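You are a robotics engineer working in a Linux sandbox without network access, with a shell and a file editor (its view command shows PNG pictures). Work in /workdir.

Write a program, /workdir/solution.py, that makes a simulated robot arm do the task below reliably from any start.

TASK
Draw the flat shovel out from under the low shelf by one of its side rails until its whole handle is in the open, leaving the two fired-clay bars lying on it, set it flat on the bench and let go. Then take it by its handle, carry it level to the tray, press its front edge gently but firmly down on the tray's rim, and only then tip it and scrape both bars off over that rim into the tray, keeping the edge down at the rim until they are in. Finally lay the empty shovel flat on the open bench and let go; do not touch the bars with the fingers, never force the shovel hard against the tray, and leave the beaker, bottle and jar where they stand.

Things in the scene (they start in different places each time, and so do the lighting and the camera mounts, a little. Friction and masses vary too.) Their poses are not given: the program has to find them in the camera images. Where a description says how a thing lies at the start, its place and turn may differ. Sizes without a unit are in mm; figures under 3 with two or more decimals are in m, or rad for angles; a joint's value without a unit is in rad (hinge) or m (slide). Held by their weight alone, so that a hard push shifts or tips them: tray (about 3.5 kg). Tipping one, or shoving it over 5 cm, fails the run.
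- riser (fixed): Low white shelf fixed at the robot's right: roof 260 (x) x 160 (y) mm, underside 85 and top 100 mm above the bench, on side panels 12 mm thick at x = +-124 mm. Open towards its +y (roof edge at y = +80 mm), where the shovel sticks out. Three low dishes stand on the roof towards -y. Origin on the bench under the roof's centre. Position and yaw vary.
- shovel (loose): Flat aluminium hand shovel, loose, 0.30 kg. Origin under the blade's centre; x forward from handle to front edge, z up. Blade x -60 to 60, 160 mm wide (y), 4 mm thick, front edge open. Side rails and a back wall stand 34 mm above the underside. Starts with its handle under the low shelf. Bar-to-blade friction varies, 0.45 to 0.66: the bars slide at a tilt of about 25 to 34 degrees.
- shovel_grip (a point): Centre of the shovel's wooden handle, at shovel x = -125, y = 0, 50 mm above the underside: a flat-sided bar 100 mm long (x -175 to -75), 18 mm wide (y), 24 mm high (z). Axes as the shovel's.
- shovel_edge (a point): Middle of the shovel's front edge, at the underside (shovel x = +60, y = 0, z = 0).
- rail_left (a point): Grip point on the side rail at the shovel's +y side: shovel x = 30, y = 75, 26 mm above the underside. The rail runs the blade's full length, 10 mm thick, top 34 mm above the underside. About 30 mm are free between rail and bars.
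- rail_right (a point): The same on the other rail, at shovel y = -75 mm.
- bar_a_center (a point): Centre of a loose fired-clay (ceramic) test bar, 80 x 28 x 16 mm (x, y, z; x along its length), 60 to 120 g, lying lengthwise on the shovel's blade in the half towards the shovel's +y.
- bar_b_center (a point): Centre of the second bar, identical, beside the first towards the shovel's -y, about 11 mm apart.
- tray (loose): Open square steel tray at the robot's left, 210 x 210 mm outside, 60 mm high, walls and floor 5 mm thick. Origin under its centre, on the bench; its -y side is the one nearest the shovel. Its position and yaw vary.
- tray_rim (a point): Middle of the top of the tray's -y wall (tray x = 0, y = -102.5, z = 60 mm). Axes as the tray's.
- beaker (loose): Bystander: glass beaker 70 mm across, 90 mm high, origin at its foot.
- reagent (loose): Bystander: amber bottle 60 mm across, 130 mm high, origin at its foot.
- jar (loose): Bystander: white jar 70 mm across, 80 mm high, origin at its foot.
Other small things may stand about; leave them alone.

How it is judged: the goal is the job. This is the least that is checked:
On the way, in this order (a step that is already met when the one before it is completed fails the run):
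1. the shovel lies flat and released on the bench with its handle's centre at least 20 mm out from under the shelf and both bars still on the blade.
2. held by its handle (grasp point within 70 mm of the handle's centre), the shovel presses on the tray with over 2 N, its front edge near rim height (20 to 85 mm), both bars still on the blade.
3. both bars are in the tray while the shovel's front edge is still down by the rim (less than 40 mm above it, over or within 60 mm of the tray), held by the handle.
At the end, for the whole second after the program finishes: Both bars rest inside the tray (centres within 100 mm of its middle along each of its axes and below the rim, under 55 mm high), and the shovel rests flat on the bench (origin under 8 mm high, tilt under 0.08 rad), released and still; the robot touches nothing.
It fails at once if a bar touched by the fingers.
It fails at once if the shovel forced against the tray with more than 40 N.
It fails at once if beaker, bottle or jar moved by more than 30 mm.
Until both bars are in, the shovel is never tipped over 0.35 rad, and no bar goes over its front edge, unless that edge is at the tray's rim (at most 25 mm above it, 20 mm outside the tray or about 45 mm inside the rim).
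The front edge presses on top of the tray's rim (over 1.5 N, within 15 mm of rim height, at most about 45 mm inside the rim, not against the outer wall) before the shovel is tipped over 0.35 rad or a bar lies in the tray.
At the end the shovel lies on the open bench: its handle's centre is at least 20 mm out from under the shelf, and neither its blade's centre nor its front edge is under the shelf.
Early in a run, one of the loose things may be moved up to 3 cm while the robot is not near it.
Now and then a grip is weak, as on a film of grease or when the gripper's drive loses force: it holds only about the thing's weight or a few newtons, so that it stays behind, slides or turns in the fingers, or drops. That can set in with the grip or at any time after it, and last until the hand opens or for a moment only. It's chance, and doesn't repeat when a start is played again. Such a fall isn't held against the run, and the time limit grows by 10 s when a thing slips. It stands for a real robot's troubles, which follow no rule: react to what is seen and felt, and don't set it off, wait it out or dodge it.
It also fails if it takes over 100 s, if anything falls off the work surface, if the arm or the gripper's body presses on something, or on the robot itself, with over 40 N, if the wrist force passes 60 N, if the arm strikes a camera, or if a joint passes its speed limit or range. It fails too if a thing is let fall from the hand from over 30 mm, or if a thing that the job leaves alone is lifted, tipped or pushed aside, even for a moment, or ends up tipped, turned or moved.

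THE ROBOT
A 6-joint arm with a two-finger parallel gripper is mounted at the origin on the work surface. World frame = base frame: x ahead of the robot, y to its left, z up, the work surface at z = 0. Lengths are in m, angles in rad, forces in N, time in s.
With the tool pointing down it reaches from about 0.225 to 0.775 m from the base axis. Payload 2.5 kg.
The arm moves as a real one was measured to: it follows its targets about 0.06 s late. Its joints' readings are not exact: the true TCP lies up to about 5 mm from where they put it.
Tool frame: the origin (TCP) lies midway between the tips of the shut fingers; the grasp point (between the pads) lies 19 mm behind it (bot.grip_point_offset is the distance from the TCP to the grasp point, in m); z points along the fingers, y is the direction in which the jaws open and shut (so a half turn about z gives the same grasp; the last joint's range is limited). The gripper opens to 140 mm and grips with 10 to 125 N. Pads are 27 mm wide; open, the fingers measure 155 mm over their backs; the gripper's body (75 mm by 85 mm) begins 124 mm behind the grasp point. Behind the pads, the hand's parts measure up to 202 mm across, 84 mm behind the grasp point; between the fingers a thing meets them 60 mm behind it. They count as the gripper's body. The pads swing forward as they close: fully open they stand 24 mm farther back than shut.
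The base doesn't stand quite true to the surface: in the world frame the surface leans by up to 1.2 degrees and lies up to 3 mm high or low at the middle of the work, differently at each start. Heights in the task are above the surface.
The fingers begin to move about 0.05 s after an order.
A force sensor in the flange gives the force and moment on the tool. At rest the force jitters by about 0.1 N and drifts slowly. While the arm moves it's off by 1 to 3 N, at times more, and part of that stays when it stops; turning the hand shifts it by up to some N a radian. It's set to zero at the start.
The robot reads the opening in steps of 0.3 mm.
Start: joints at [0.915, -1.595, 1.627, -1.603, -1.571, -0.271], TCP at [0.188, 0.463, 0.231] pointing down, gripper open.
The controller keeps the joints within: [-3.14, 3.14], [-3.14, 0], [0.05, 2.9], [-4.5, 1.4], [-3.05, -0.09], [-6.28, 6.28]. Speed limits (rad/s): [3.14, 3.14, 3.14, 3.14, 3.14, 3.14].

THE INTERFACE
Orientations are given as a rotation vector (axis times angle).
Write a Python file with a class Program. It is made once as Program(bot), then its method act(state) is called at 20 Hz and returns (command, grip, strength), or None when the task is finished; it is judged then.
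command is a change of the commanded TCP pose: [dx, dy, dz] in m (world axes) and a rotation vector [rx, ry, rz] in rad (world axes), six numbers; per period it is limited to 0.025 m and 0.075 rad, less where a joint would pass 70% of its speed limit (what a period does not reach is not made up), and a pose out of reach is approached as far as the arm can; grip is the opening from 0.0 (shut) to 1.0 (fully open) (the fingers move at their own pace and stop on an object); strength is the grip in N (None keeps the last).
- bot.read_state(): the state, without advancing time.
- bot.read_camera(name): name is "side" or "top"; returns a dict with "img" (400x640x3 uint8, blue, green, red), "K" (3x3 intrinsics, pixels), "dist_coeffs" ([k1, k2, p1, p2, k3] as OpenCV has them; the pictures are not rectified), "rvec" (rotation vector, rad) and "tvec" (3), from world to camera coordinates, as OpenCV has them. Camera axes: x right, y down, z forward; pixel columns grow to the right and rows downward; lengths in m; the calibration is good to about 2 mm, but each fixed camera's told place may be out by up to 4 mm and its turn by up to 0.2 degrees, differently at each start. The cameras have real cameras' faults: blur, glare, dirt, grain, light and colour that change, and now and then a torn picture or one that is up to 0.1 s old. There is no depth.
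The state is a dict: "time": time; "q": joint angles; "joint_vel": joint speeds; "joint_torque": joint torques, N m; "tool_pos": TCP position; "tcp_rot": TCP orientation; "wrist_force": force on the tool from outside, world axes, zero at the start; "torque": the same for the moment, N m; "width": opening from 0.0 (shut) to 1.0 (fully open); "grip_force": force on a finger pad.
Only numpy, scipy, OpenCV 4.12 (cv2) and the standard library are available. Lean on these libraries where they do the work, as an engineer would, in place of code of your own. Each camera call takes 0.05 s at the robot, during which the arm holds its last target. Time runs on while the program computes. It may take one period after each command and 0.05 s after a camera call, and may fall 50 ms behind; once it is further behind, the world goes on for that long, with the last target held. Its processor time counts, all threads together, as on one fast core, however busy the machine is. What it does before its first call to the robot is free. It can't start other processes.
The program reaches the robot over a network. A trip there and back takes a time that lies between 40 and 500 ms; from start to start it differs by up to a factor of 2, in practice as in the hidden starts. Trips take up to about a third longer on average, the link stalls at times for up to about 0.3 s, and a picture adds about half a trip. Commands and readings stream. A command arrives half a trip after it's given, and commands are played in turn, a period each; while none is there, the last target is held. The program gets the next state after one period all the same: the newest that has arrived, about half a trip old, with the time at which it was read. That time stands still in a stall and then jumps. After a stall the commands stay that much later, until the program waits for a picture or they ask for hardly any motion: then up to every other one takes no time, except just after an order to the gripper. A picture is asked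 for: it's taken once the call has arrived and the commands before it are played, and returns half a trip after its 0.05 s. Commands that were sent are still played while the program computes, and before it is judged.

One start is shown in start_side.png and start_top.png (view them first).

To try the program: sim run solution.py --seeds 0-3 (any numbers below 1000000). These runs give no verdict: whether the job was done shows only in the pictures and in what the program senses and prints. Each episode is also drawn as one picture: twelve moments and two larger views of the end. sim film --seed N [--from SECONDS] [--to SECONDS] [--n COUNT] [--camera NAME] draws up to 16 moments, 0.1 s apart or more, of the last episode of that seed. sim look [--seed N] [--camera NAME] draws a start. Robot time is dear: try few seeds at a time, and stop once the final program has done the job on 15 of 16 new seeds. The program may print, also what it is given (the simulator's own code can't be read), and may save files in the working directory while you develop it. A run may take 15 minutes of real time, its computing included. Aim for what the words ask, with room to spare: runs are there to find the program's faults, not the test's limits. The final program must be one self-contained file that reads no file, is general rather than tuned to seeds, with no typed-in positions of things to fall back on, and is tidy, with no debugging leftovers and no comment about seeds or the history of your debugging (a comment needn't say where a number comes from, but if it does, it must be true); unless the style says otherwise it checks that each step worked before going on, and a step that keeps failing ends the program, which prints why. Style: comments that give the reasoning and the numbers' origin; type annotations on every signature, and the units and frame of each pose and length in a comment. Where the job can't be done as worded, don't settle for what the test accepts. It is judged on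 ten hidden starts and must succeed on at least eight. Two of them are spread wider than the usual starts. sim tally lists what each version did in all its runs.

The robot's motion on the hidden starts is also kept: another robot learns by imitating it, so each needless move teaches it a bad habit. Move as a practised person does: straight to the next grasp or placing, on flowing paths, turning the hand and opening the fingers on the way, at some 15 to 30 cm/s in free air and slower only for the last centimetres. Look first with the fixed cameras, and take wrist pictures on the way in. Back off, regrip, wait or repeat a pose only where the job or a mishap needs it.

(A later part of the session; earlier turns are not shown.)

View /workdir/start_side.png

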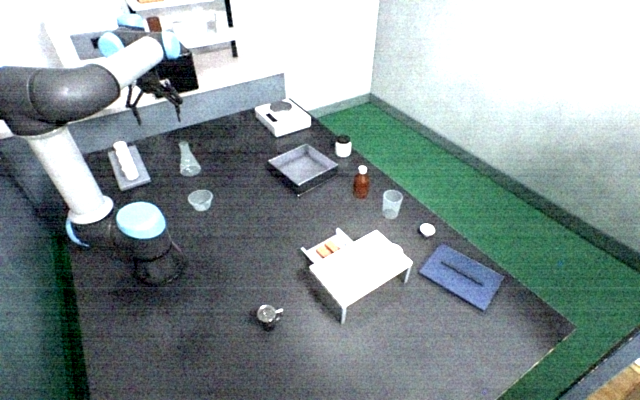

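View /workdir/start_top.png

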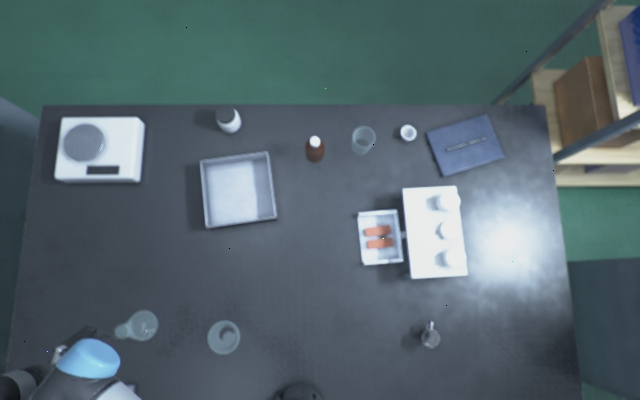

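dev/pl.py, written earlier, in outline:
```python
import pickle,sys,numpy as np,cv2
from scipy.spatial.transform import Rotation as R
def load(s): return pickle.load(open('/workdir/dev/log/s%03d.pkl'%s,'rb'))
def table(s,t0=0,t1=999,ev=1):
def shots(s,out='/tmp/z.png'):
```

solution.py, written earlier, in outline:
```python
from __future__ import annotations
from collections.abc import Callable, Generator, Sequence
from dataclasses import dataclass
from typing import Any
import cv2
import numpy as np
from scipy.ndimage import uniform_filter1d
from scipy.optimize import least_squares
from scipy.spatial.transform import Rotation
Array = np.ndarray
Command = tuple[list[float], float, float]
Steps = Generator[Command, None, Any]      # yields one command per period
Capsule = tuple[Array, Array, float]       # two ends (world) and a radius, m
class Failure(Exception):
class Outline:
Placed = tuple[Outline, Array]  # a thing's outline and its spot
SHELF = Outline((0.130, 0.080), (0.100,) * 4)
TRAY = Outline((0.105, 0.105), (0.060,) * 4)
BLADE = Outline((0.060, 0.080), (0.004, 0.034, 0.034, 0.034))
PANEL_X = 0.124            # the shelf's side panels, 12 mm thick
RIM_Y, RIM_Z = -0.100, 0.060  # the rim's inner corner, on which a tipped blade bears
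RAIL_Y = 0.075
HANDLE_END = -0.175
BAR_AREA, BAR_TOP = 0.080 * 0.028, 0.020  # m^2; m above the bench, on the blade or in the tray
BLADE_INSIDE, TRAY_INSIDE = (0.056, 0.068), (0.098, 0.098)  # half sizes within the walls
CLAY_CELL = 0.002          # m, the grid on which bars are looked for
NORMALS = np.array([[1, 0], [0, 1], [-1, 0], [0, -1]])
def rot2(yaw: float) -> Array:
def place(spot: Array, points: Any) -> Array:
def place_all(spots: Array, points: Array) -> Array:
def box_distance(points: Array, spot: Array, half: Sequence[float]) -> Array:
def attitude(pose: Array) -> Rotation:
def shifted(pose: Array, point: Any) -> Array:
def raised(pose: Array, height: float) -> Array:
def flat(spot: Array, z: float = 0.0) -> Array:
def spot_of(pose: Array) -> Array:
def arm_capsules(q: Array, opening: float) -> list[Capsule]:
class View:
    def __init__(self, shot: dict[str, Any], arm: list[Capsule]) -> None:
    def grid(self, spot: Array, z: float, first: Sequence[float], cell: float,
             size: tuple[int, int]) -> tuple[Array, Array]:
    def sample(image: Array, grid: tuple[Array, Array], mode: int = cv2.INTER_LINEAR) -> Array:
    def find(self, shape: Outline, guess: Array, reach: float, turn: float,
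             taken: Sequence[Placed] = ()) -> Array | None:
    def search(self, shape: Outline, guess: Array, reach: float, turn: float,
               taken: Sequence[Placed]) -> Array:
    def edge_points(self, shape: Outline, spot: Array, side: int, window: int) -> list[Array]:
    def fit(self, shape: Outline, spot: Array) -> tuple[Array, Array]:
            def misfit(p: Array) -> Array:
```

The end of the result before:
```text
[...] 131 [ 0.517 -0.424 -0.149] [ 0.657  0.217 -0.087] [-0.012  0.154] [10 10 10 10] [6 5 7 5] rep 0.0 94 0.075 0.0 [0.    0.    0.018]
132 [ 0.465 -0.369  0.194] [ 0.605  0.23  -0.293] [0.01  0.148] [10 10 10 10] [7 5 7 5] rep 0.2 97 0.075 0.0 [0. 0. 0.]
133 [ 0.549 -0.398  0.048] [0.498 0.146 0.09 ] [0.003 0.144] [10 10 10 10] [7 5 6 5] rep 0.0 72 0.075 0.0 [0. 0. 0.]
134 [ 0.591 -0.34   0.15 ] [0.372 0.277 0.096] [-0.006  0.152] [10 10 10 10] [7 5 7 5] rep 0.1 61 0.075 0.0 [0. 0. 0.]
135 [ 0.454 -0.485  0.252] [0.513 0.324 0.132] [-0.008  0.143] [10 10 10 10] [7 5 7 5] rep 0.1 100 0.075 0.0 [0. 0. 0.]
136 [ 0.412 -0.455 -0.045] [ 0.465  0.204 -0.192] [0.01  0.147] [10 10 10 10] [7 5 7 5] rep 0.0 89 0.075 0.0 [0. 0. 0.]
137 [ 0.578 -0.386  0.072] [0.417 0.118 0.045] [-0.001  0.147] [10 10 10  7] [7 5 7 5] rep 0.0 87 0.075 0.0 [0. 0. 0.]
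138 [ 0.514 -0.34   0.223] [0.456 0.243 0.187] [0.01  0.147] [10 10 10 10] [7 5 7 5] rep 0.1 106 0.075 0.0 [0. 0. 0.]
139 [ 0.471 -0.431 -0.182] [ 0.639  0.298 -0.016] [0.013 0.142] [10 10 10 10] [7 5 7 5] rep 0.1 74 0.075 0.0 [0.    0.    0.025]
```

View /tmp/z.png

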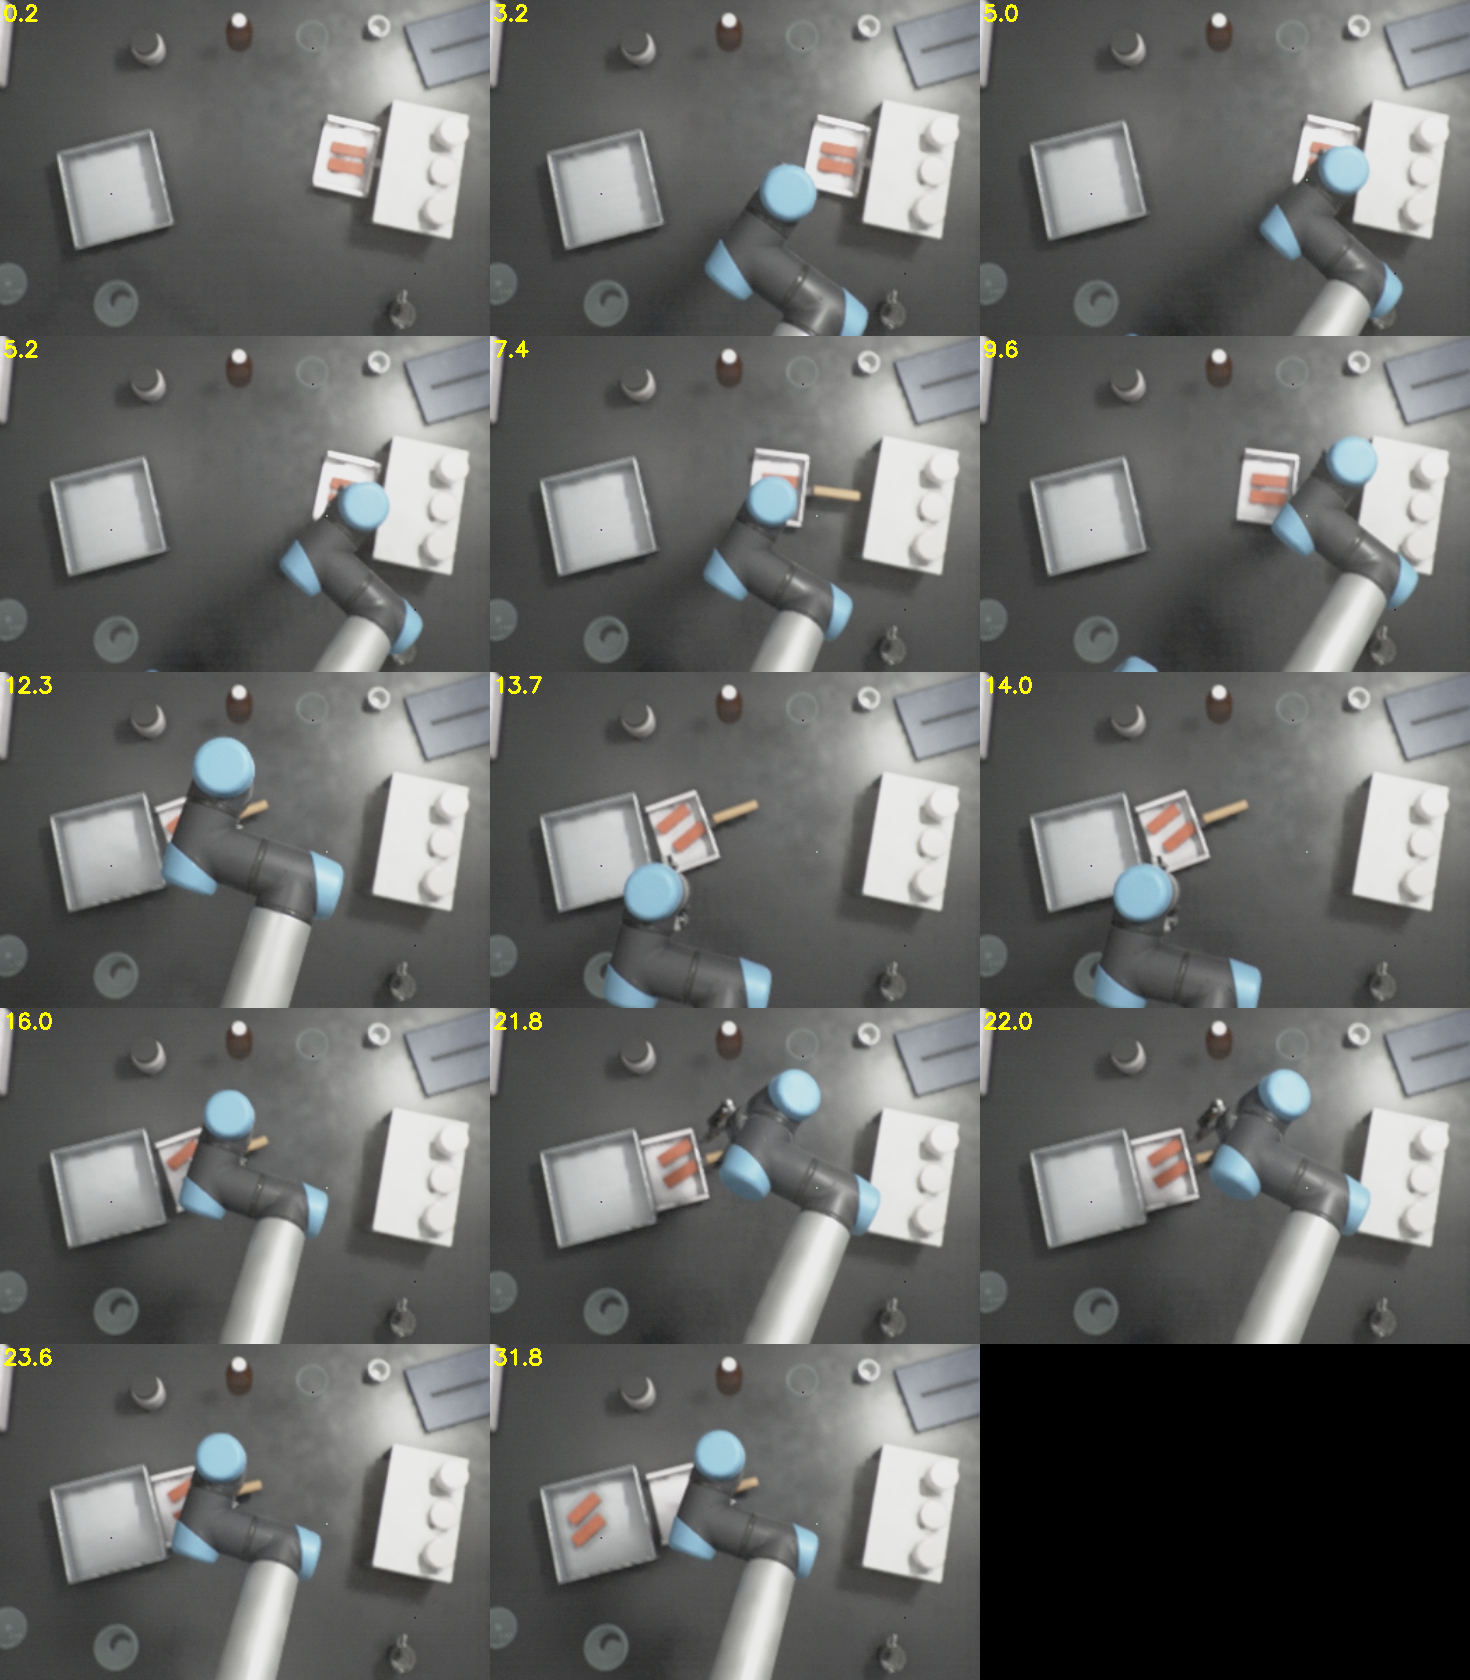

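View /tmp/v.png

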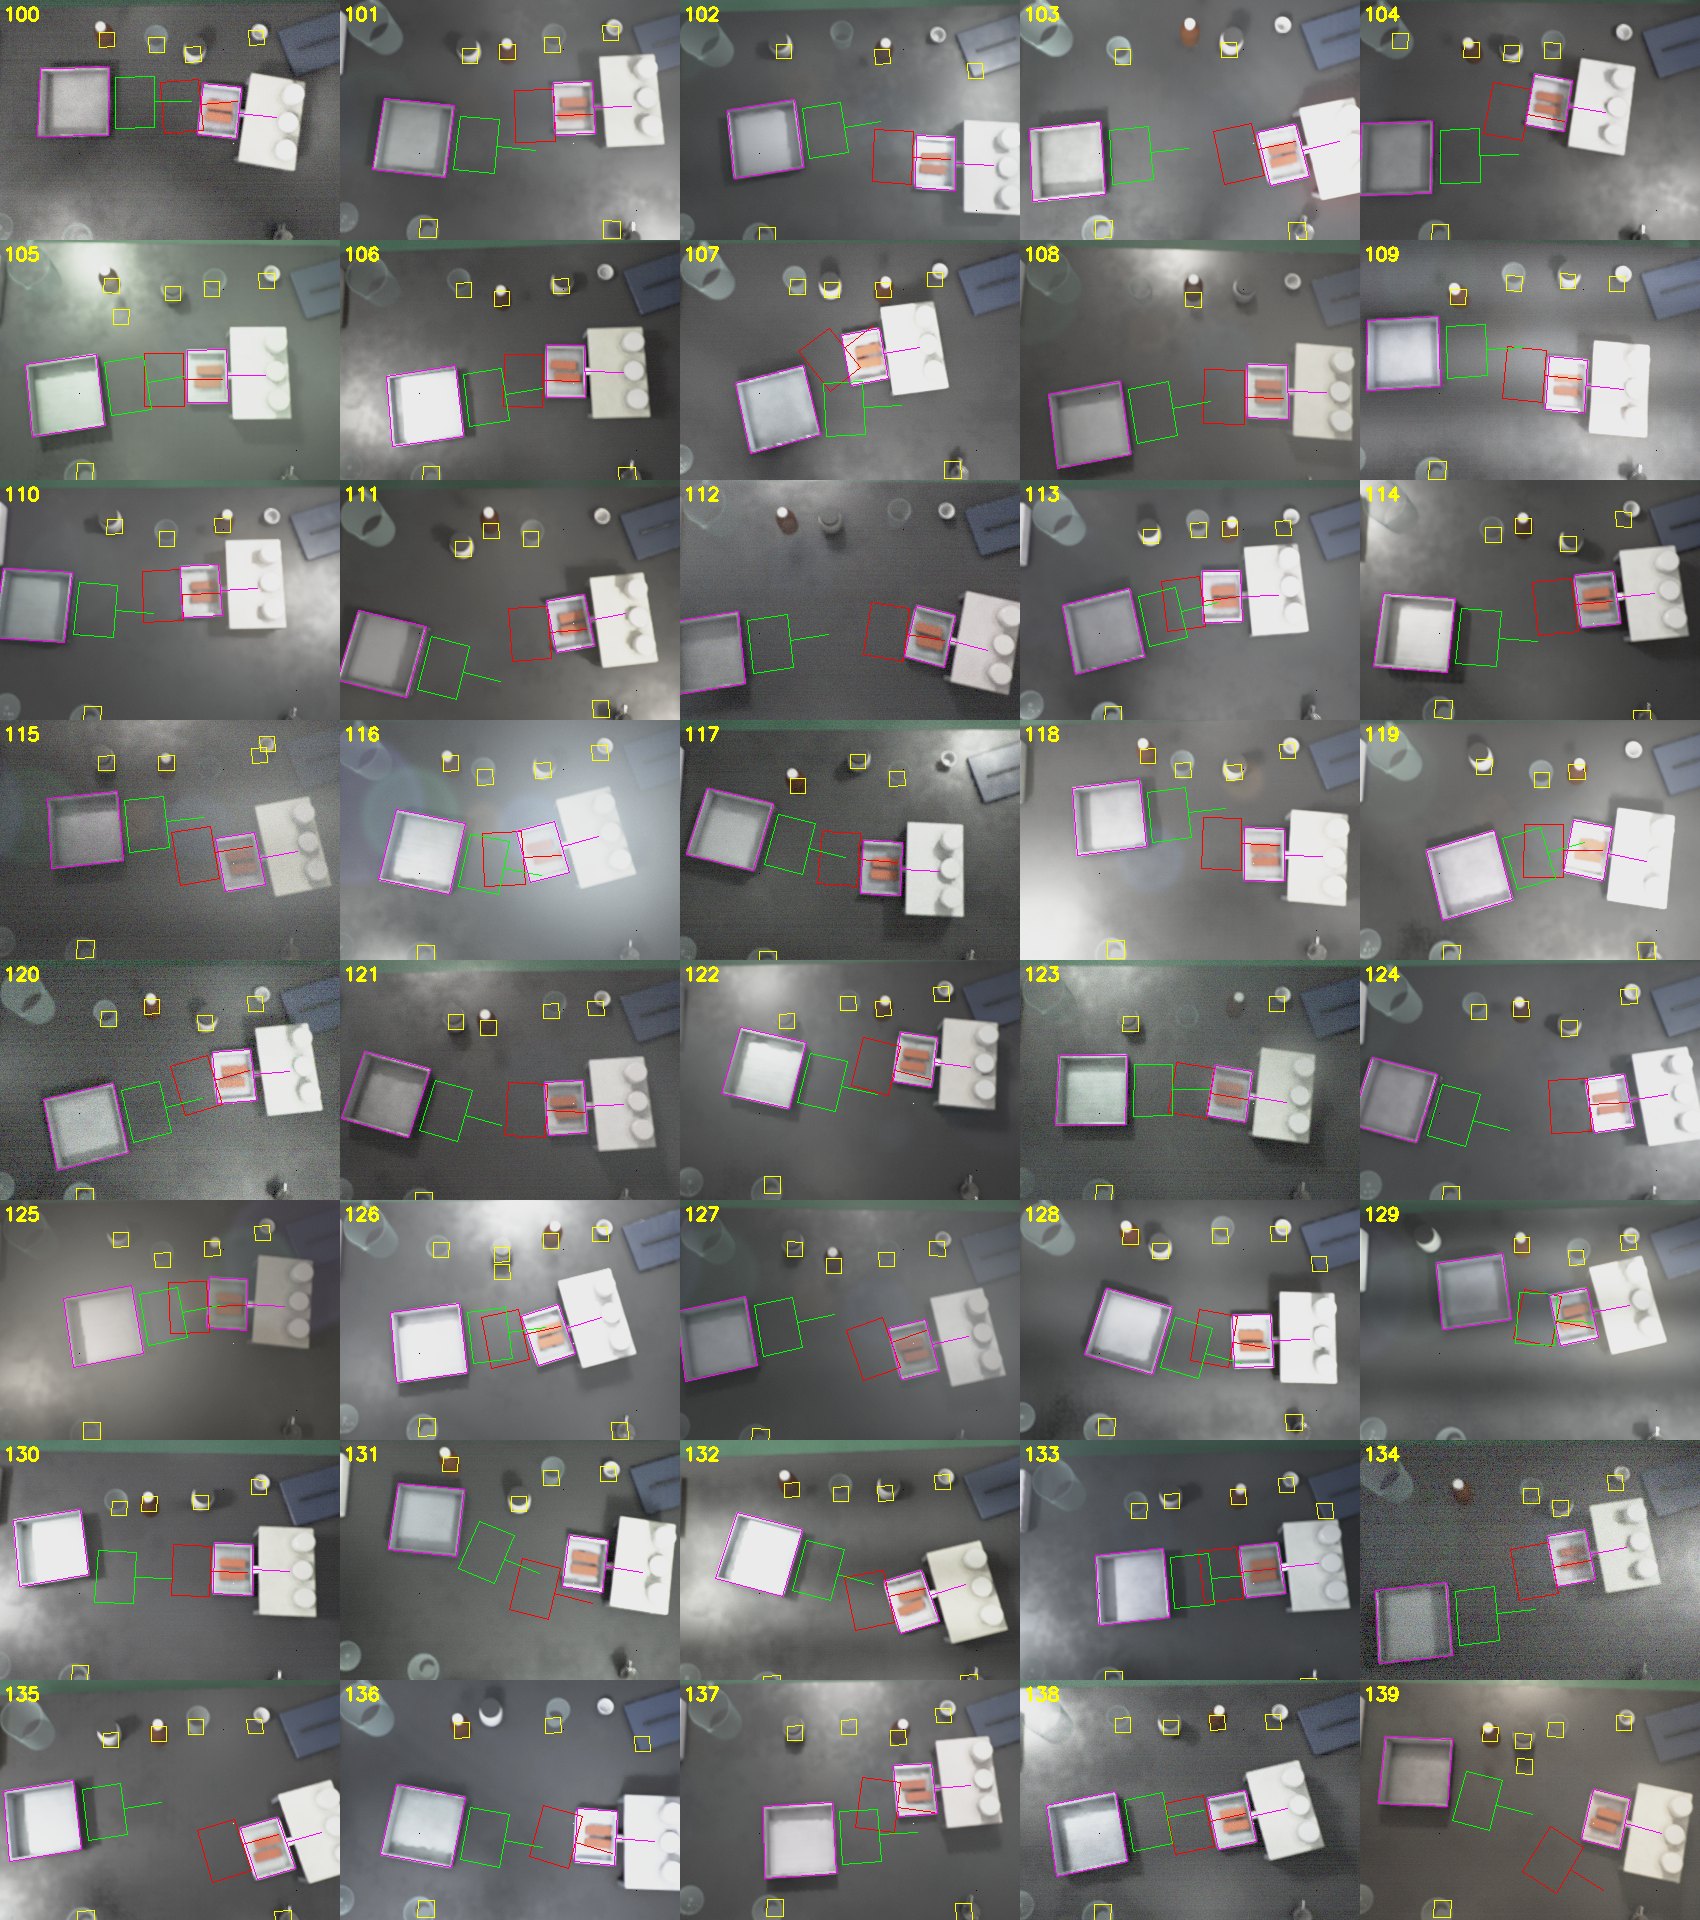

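```bash
cd /workdir/dev; python3 -c "
from pl import *
table(15,10.3,12.2)"; cat > t3.py <<'E'
import sys; sys.path.insert(0,'/workdir')
from solution import *
import pickle,glob
np.set_printoptions(precision=3,suppress=True,linewidth=200)
class B:
    grip_point_offset=.0188
    def read_state(s): return s.d['st']
    def read_camera(s,n): return s.d['top'][1]
ims=[];V=[]
for f in sorted(glob.glob('cap/s*.pkl')):
    b=B();b.d=pickle.load(open(f,'rb'));p=Program(b);p.survey();sc=p.scene
    r=sc.rim_spot(); d=box_distance(sc.vessels,r,BLADE.half) if len(sc.vessels) else np.array([1.]); v=p.view
    V+=[q for q in sc.vessels if q[0]>.6]
    if d.min()<.075:
        print(f,np.sort(d)[:2],(sc.vessels[d.argmin()]-r[:2])@rot2(r[2]))
        im=cv2.resize(v.img,None,fx=4,fy=4,interpolation=2)
        w=place(r,np.array([[1,1],[-1,1],[-1,-1],[1,-1]])*BLADE.half);u=cv2.projectPoints(np.c_[w,w[:,0]*0+.08],v.rvec,v.tvec,v.K,v.dist)[0]*4+1.5;cv2.polylines(im,[u.round().astype(np.int32)],True,(0,0,255))
        for q in sc.vessels:
            a=np.linspace(0,6.3,30);u=cv2.projectPoints(np.c_[q[0]+.035*np.cos(a),q[1]+.035*np.sin(a),a*0+.08],v.rvec,v.tvec,v.K,v.dist)[0]*4+1.5;cv2.polylines(im,[u.round().astype(np.int32)],True,(0,255,255))
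        ims.append(im[440:900,700:1400])
print(np.sort(np.array(V)[:,0])[:25])
if len(ims)%2: ims.append(ims[0]*0)
cv2.imwrite('/tmp/z.png',np.vstack([np.hstack(ims[i:i+2]) for i in range(0,len(ims),2)]))
E
python3 t3.py
```

View /tmp/z.png

```text
10.32 deliver/carry/play cz  41.2 z  40.8 p-0.00 w 12.9/  0 g 122 F  -1.7   1.5  -4.5 M -0.03  0.65  0.03
10.37 deliver/carry/play cz  41.2 z  40.8 p-0.00 w 12.9/  0 g 122 F  -0.5   1.9  -4.0 M -0.04  0.59  0.03
10.41 deliver/carry/play cz  41.2 z  40.8 p-0.00 w 12.9/  0 g 122 F  -0.3   1.6  -5.0 M -0.01  0.47  0.02
10.47 deliver/carry/play cz  41.9 z  40.8 p-0.00 w 12.9/  0 g 122 F   0.9   0.9  -3.0 M  0.00  0.37  0.03
10.52 deliver/carry/play cz  44.0 z  40.8 p-0.00 w 12.9/  0 g 122 F  -1.5   2.1  -2.2 M -0.02  0.38  0.05
10.56 deliver/carry/play cz  47.8 z  40.8 p-0.00 w 12.9/  0 g 122 F   2.4   1.0  -3.1 M -0.04  0.05  0.01
10.62 deliver/carry/play cz  53.0 z  40.8 p-0.00 w 12.9/  0 g 122 F  -0.7   1.9  -5.4 M -0.02  0.52  0.03
10.65 deliver/carry/play cz  59.2 z  40.9 p-0.00 w 12.9/  0 g 122 F   1.0   2.7  -5.2 M -0.06  0.42  0.04
10.71 deliver/carry/play cz  65.7 z  41.2 p-0.00 w 12.9/  0 g 122 F   0.6   0.3  -4.6 M -0.04  0.39  0.01
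10.77 deliver/carry/play cz  72.1 z  43.1 p-0.00 w 12.9/  0 g 122 F  -0.3   0.9  -5.0 M -0.03  0.34  0.03
10.81 deliver/carry/play cz  78.5 z  45.6 p-0.00 w 12.9/  0 g 122 F   0.3   0.6  -5.0 M -0.05  0.31  0.05
10.84 deliver/carry/play cz  84.9 z  48.4 p-0.00 w 12.9/  0 g 122 F   0.3   0.8  -3.0 M -0.00  0.29  0.05
10.92 deliver/carry/play cz  91.3 z  56.9 p-0.00 w 12.9/  0 g 122 F   0.5   0.2  -4.8 M -0.00  0.34  0.03
10.94 deliver/carry/play cz  97.7 z  60.1 p-0.00 w 12.9/  0 g 122 F   0.2   1.8  -4.2 M -0.03  0.35  0.04
10.94 deliver/carry/play cz 103.2 z  60.1 p-0.00 w 12.9/  0 g 122 F   0.2   1.8  -4.2 M -0.03  0.35  0.04
10.94 deliver/carry/play cz 107.4 z  60.1 p-0.00 w 12.9/  0 g 122 F   0.2   1.8  -4.2 M -0.03  0.35  0.04
11.12 deliver/carry/play cz 109.8 z  82.3 p-0.00 w 12.9/  0 g 122 F   6.1   2.2  -0.1 M -0.03 -0.77  0.05
11.16 deliver/back_off/reach cz 110.7 z  84.7 p 0.00 w 12.9/ 50 g 122 F   3.2   1.1  -1.1 M -0.18 -0.12  0.04
11.20 deliver/back_off/reach cz 113.1 z  85.3 p 0.00 w 12.9/ 50 g 122 F  -3.1   1.0  -5.2 M -0.14  1.13 -0.01
11.26 deliver/back_off/reach cz 117.2 z  89.0 p-0.00 w 12.9/ 50 g 122 F  -0.3   1.5  -4.3 M  0.14  0.70  0.04
11.31 deliver/back_off/reach cz 123.0 z  95.1 p-0.00 w 12.9/ 50 g 122 F  -0.6   0.7  -2.7 M  0.02  0.48  0.00
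11.36 deliver/back_off/reach cz 130.5 z 101.0 p-0.00 w 12.9/ 50 g 122 F  -0.9   1.4  -4.1 M -0.03  0.47  0.05
11.41 deliver/back_off/reach cz 139.6 z 105.7 p 0.00 w 12.9/ 50 g 122 F   0.7   0.8  -3.8 M -0.04  0.30  0.00
11.47 deliver/back_off/reach cz 149.9 z 109.1 p-0.00 w 12.9/ 50 g 122 F   4.9   0.0  -1.9 M -0.19 -0.69  0.05
11.52 deliver/back_off/reach cz 159.1 z 110.7 p-0.00 w 22.7/ 50 g   0 F   1.0   1.2   0.8 M -0.01 -0.12  0.04
11.57 deliver/back_off/reach cz 166.5 z 113.0 p-0.00 w 35.3/ 50 g   0 F   1.3   1.4   0.4 M -0.02  0.00  0.02
11.61 deliver/back_off/reach cz 172.3 z 116.0 p-0.00 w 45.8/ 50 g   0 F   0.9   0.9   0.4 M -0.00  0.01  0.02
11.67 deliver/back_off/reach cz 176.4 z 122.3 p-0.00 w 49.9/ 50 g   0 F   0.5   2.4  -0.4 M -0.01  0.03  0.03
11.72 deliver/back_off/reach cz 178.8 z 129.5 p-0.00 w 49.9/ 50 g   0 F  -1.3   2.2  -0.8 M -0.01  0.01  0.04
11.76 deliver/back_off/reach cz 179.8 z 136.8 p-0.00 w 49.9/ 50 g   0 F  -0.2   1.0   1.5 M  0.02 -0.01  0.02
11.82 deliver/release/hold cz 179.8 z 148.3 p-0.00 w 49.9/ 50 g   0 F   0.2   0.8   1.3 M -0.01  0.01  0.02
11.86 deliver/release/hold cz 179.8 z 156.2 p 0.00 w 49.9/ 50 g   0 F   0.3   2.6   2.3 M -0.02 -0.00  0.05
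11.92 deliver/release/hold cz 179.8 z 165.5 p 0.00 w 49.9/ 50 g   0 F   0.1   3.3   0.8 M -0.04  0.00  0.05
11.94 ovel/find_shovel/reach cz 179.4 z 168.8 p 0.00 w 49.9/ 50 g   0 F   0.1   2.5   0.7 M -0.03  0.01  0.05
cap/s118.pkl [0.07  0.121] [-0.099 -0.138]
cap/s129.pkl [0.067 0.137] [-0.026 -0.147]
cap/s130.pkl [0.033 0.122] [-0.079 -0.107]
cap/s131.pkl [0.074 0.131] [-0.133 -0.091]
cap/s139.pkl [0.065 0.13 ] [-0.073 -0.144]
[0.674 0.699 0.7   0.704 0.705 0.714 0.718 0.72  0.721 0.722 0.723 0.726 0.727 0.735 0.736 0.737 0.74  0.74  0.741 0.743 0.745 0.746 0.746 0.746 0.747]
```

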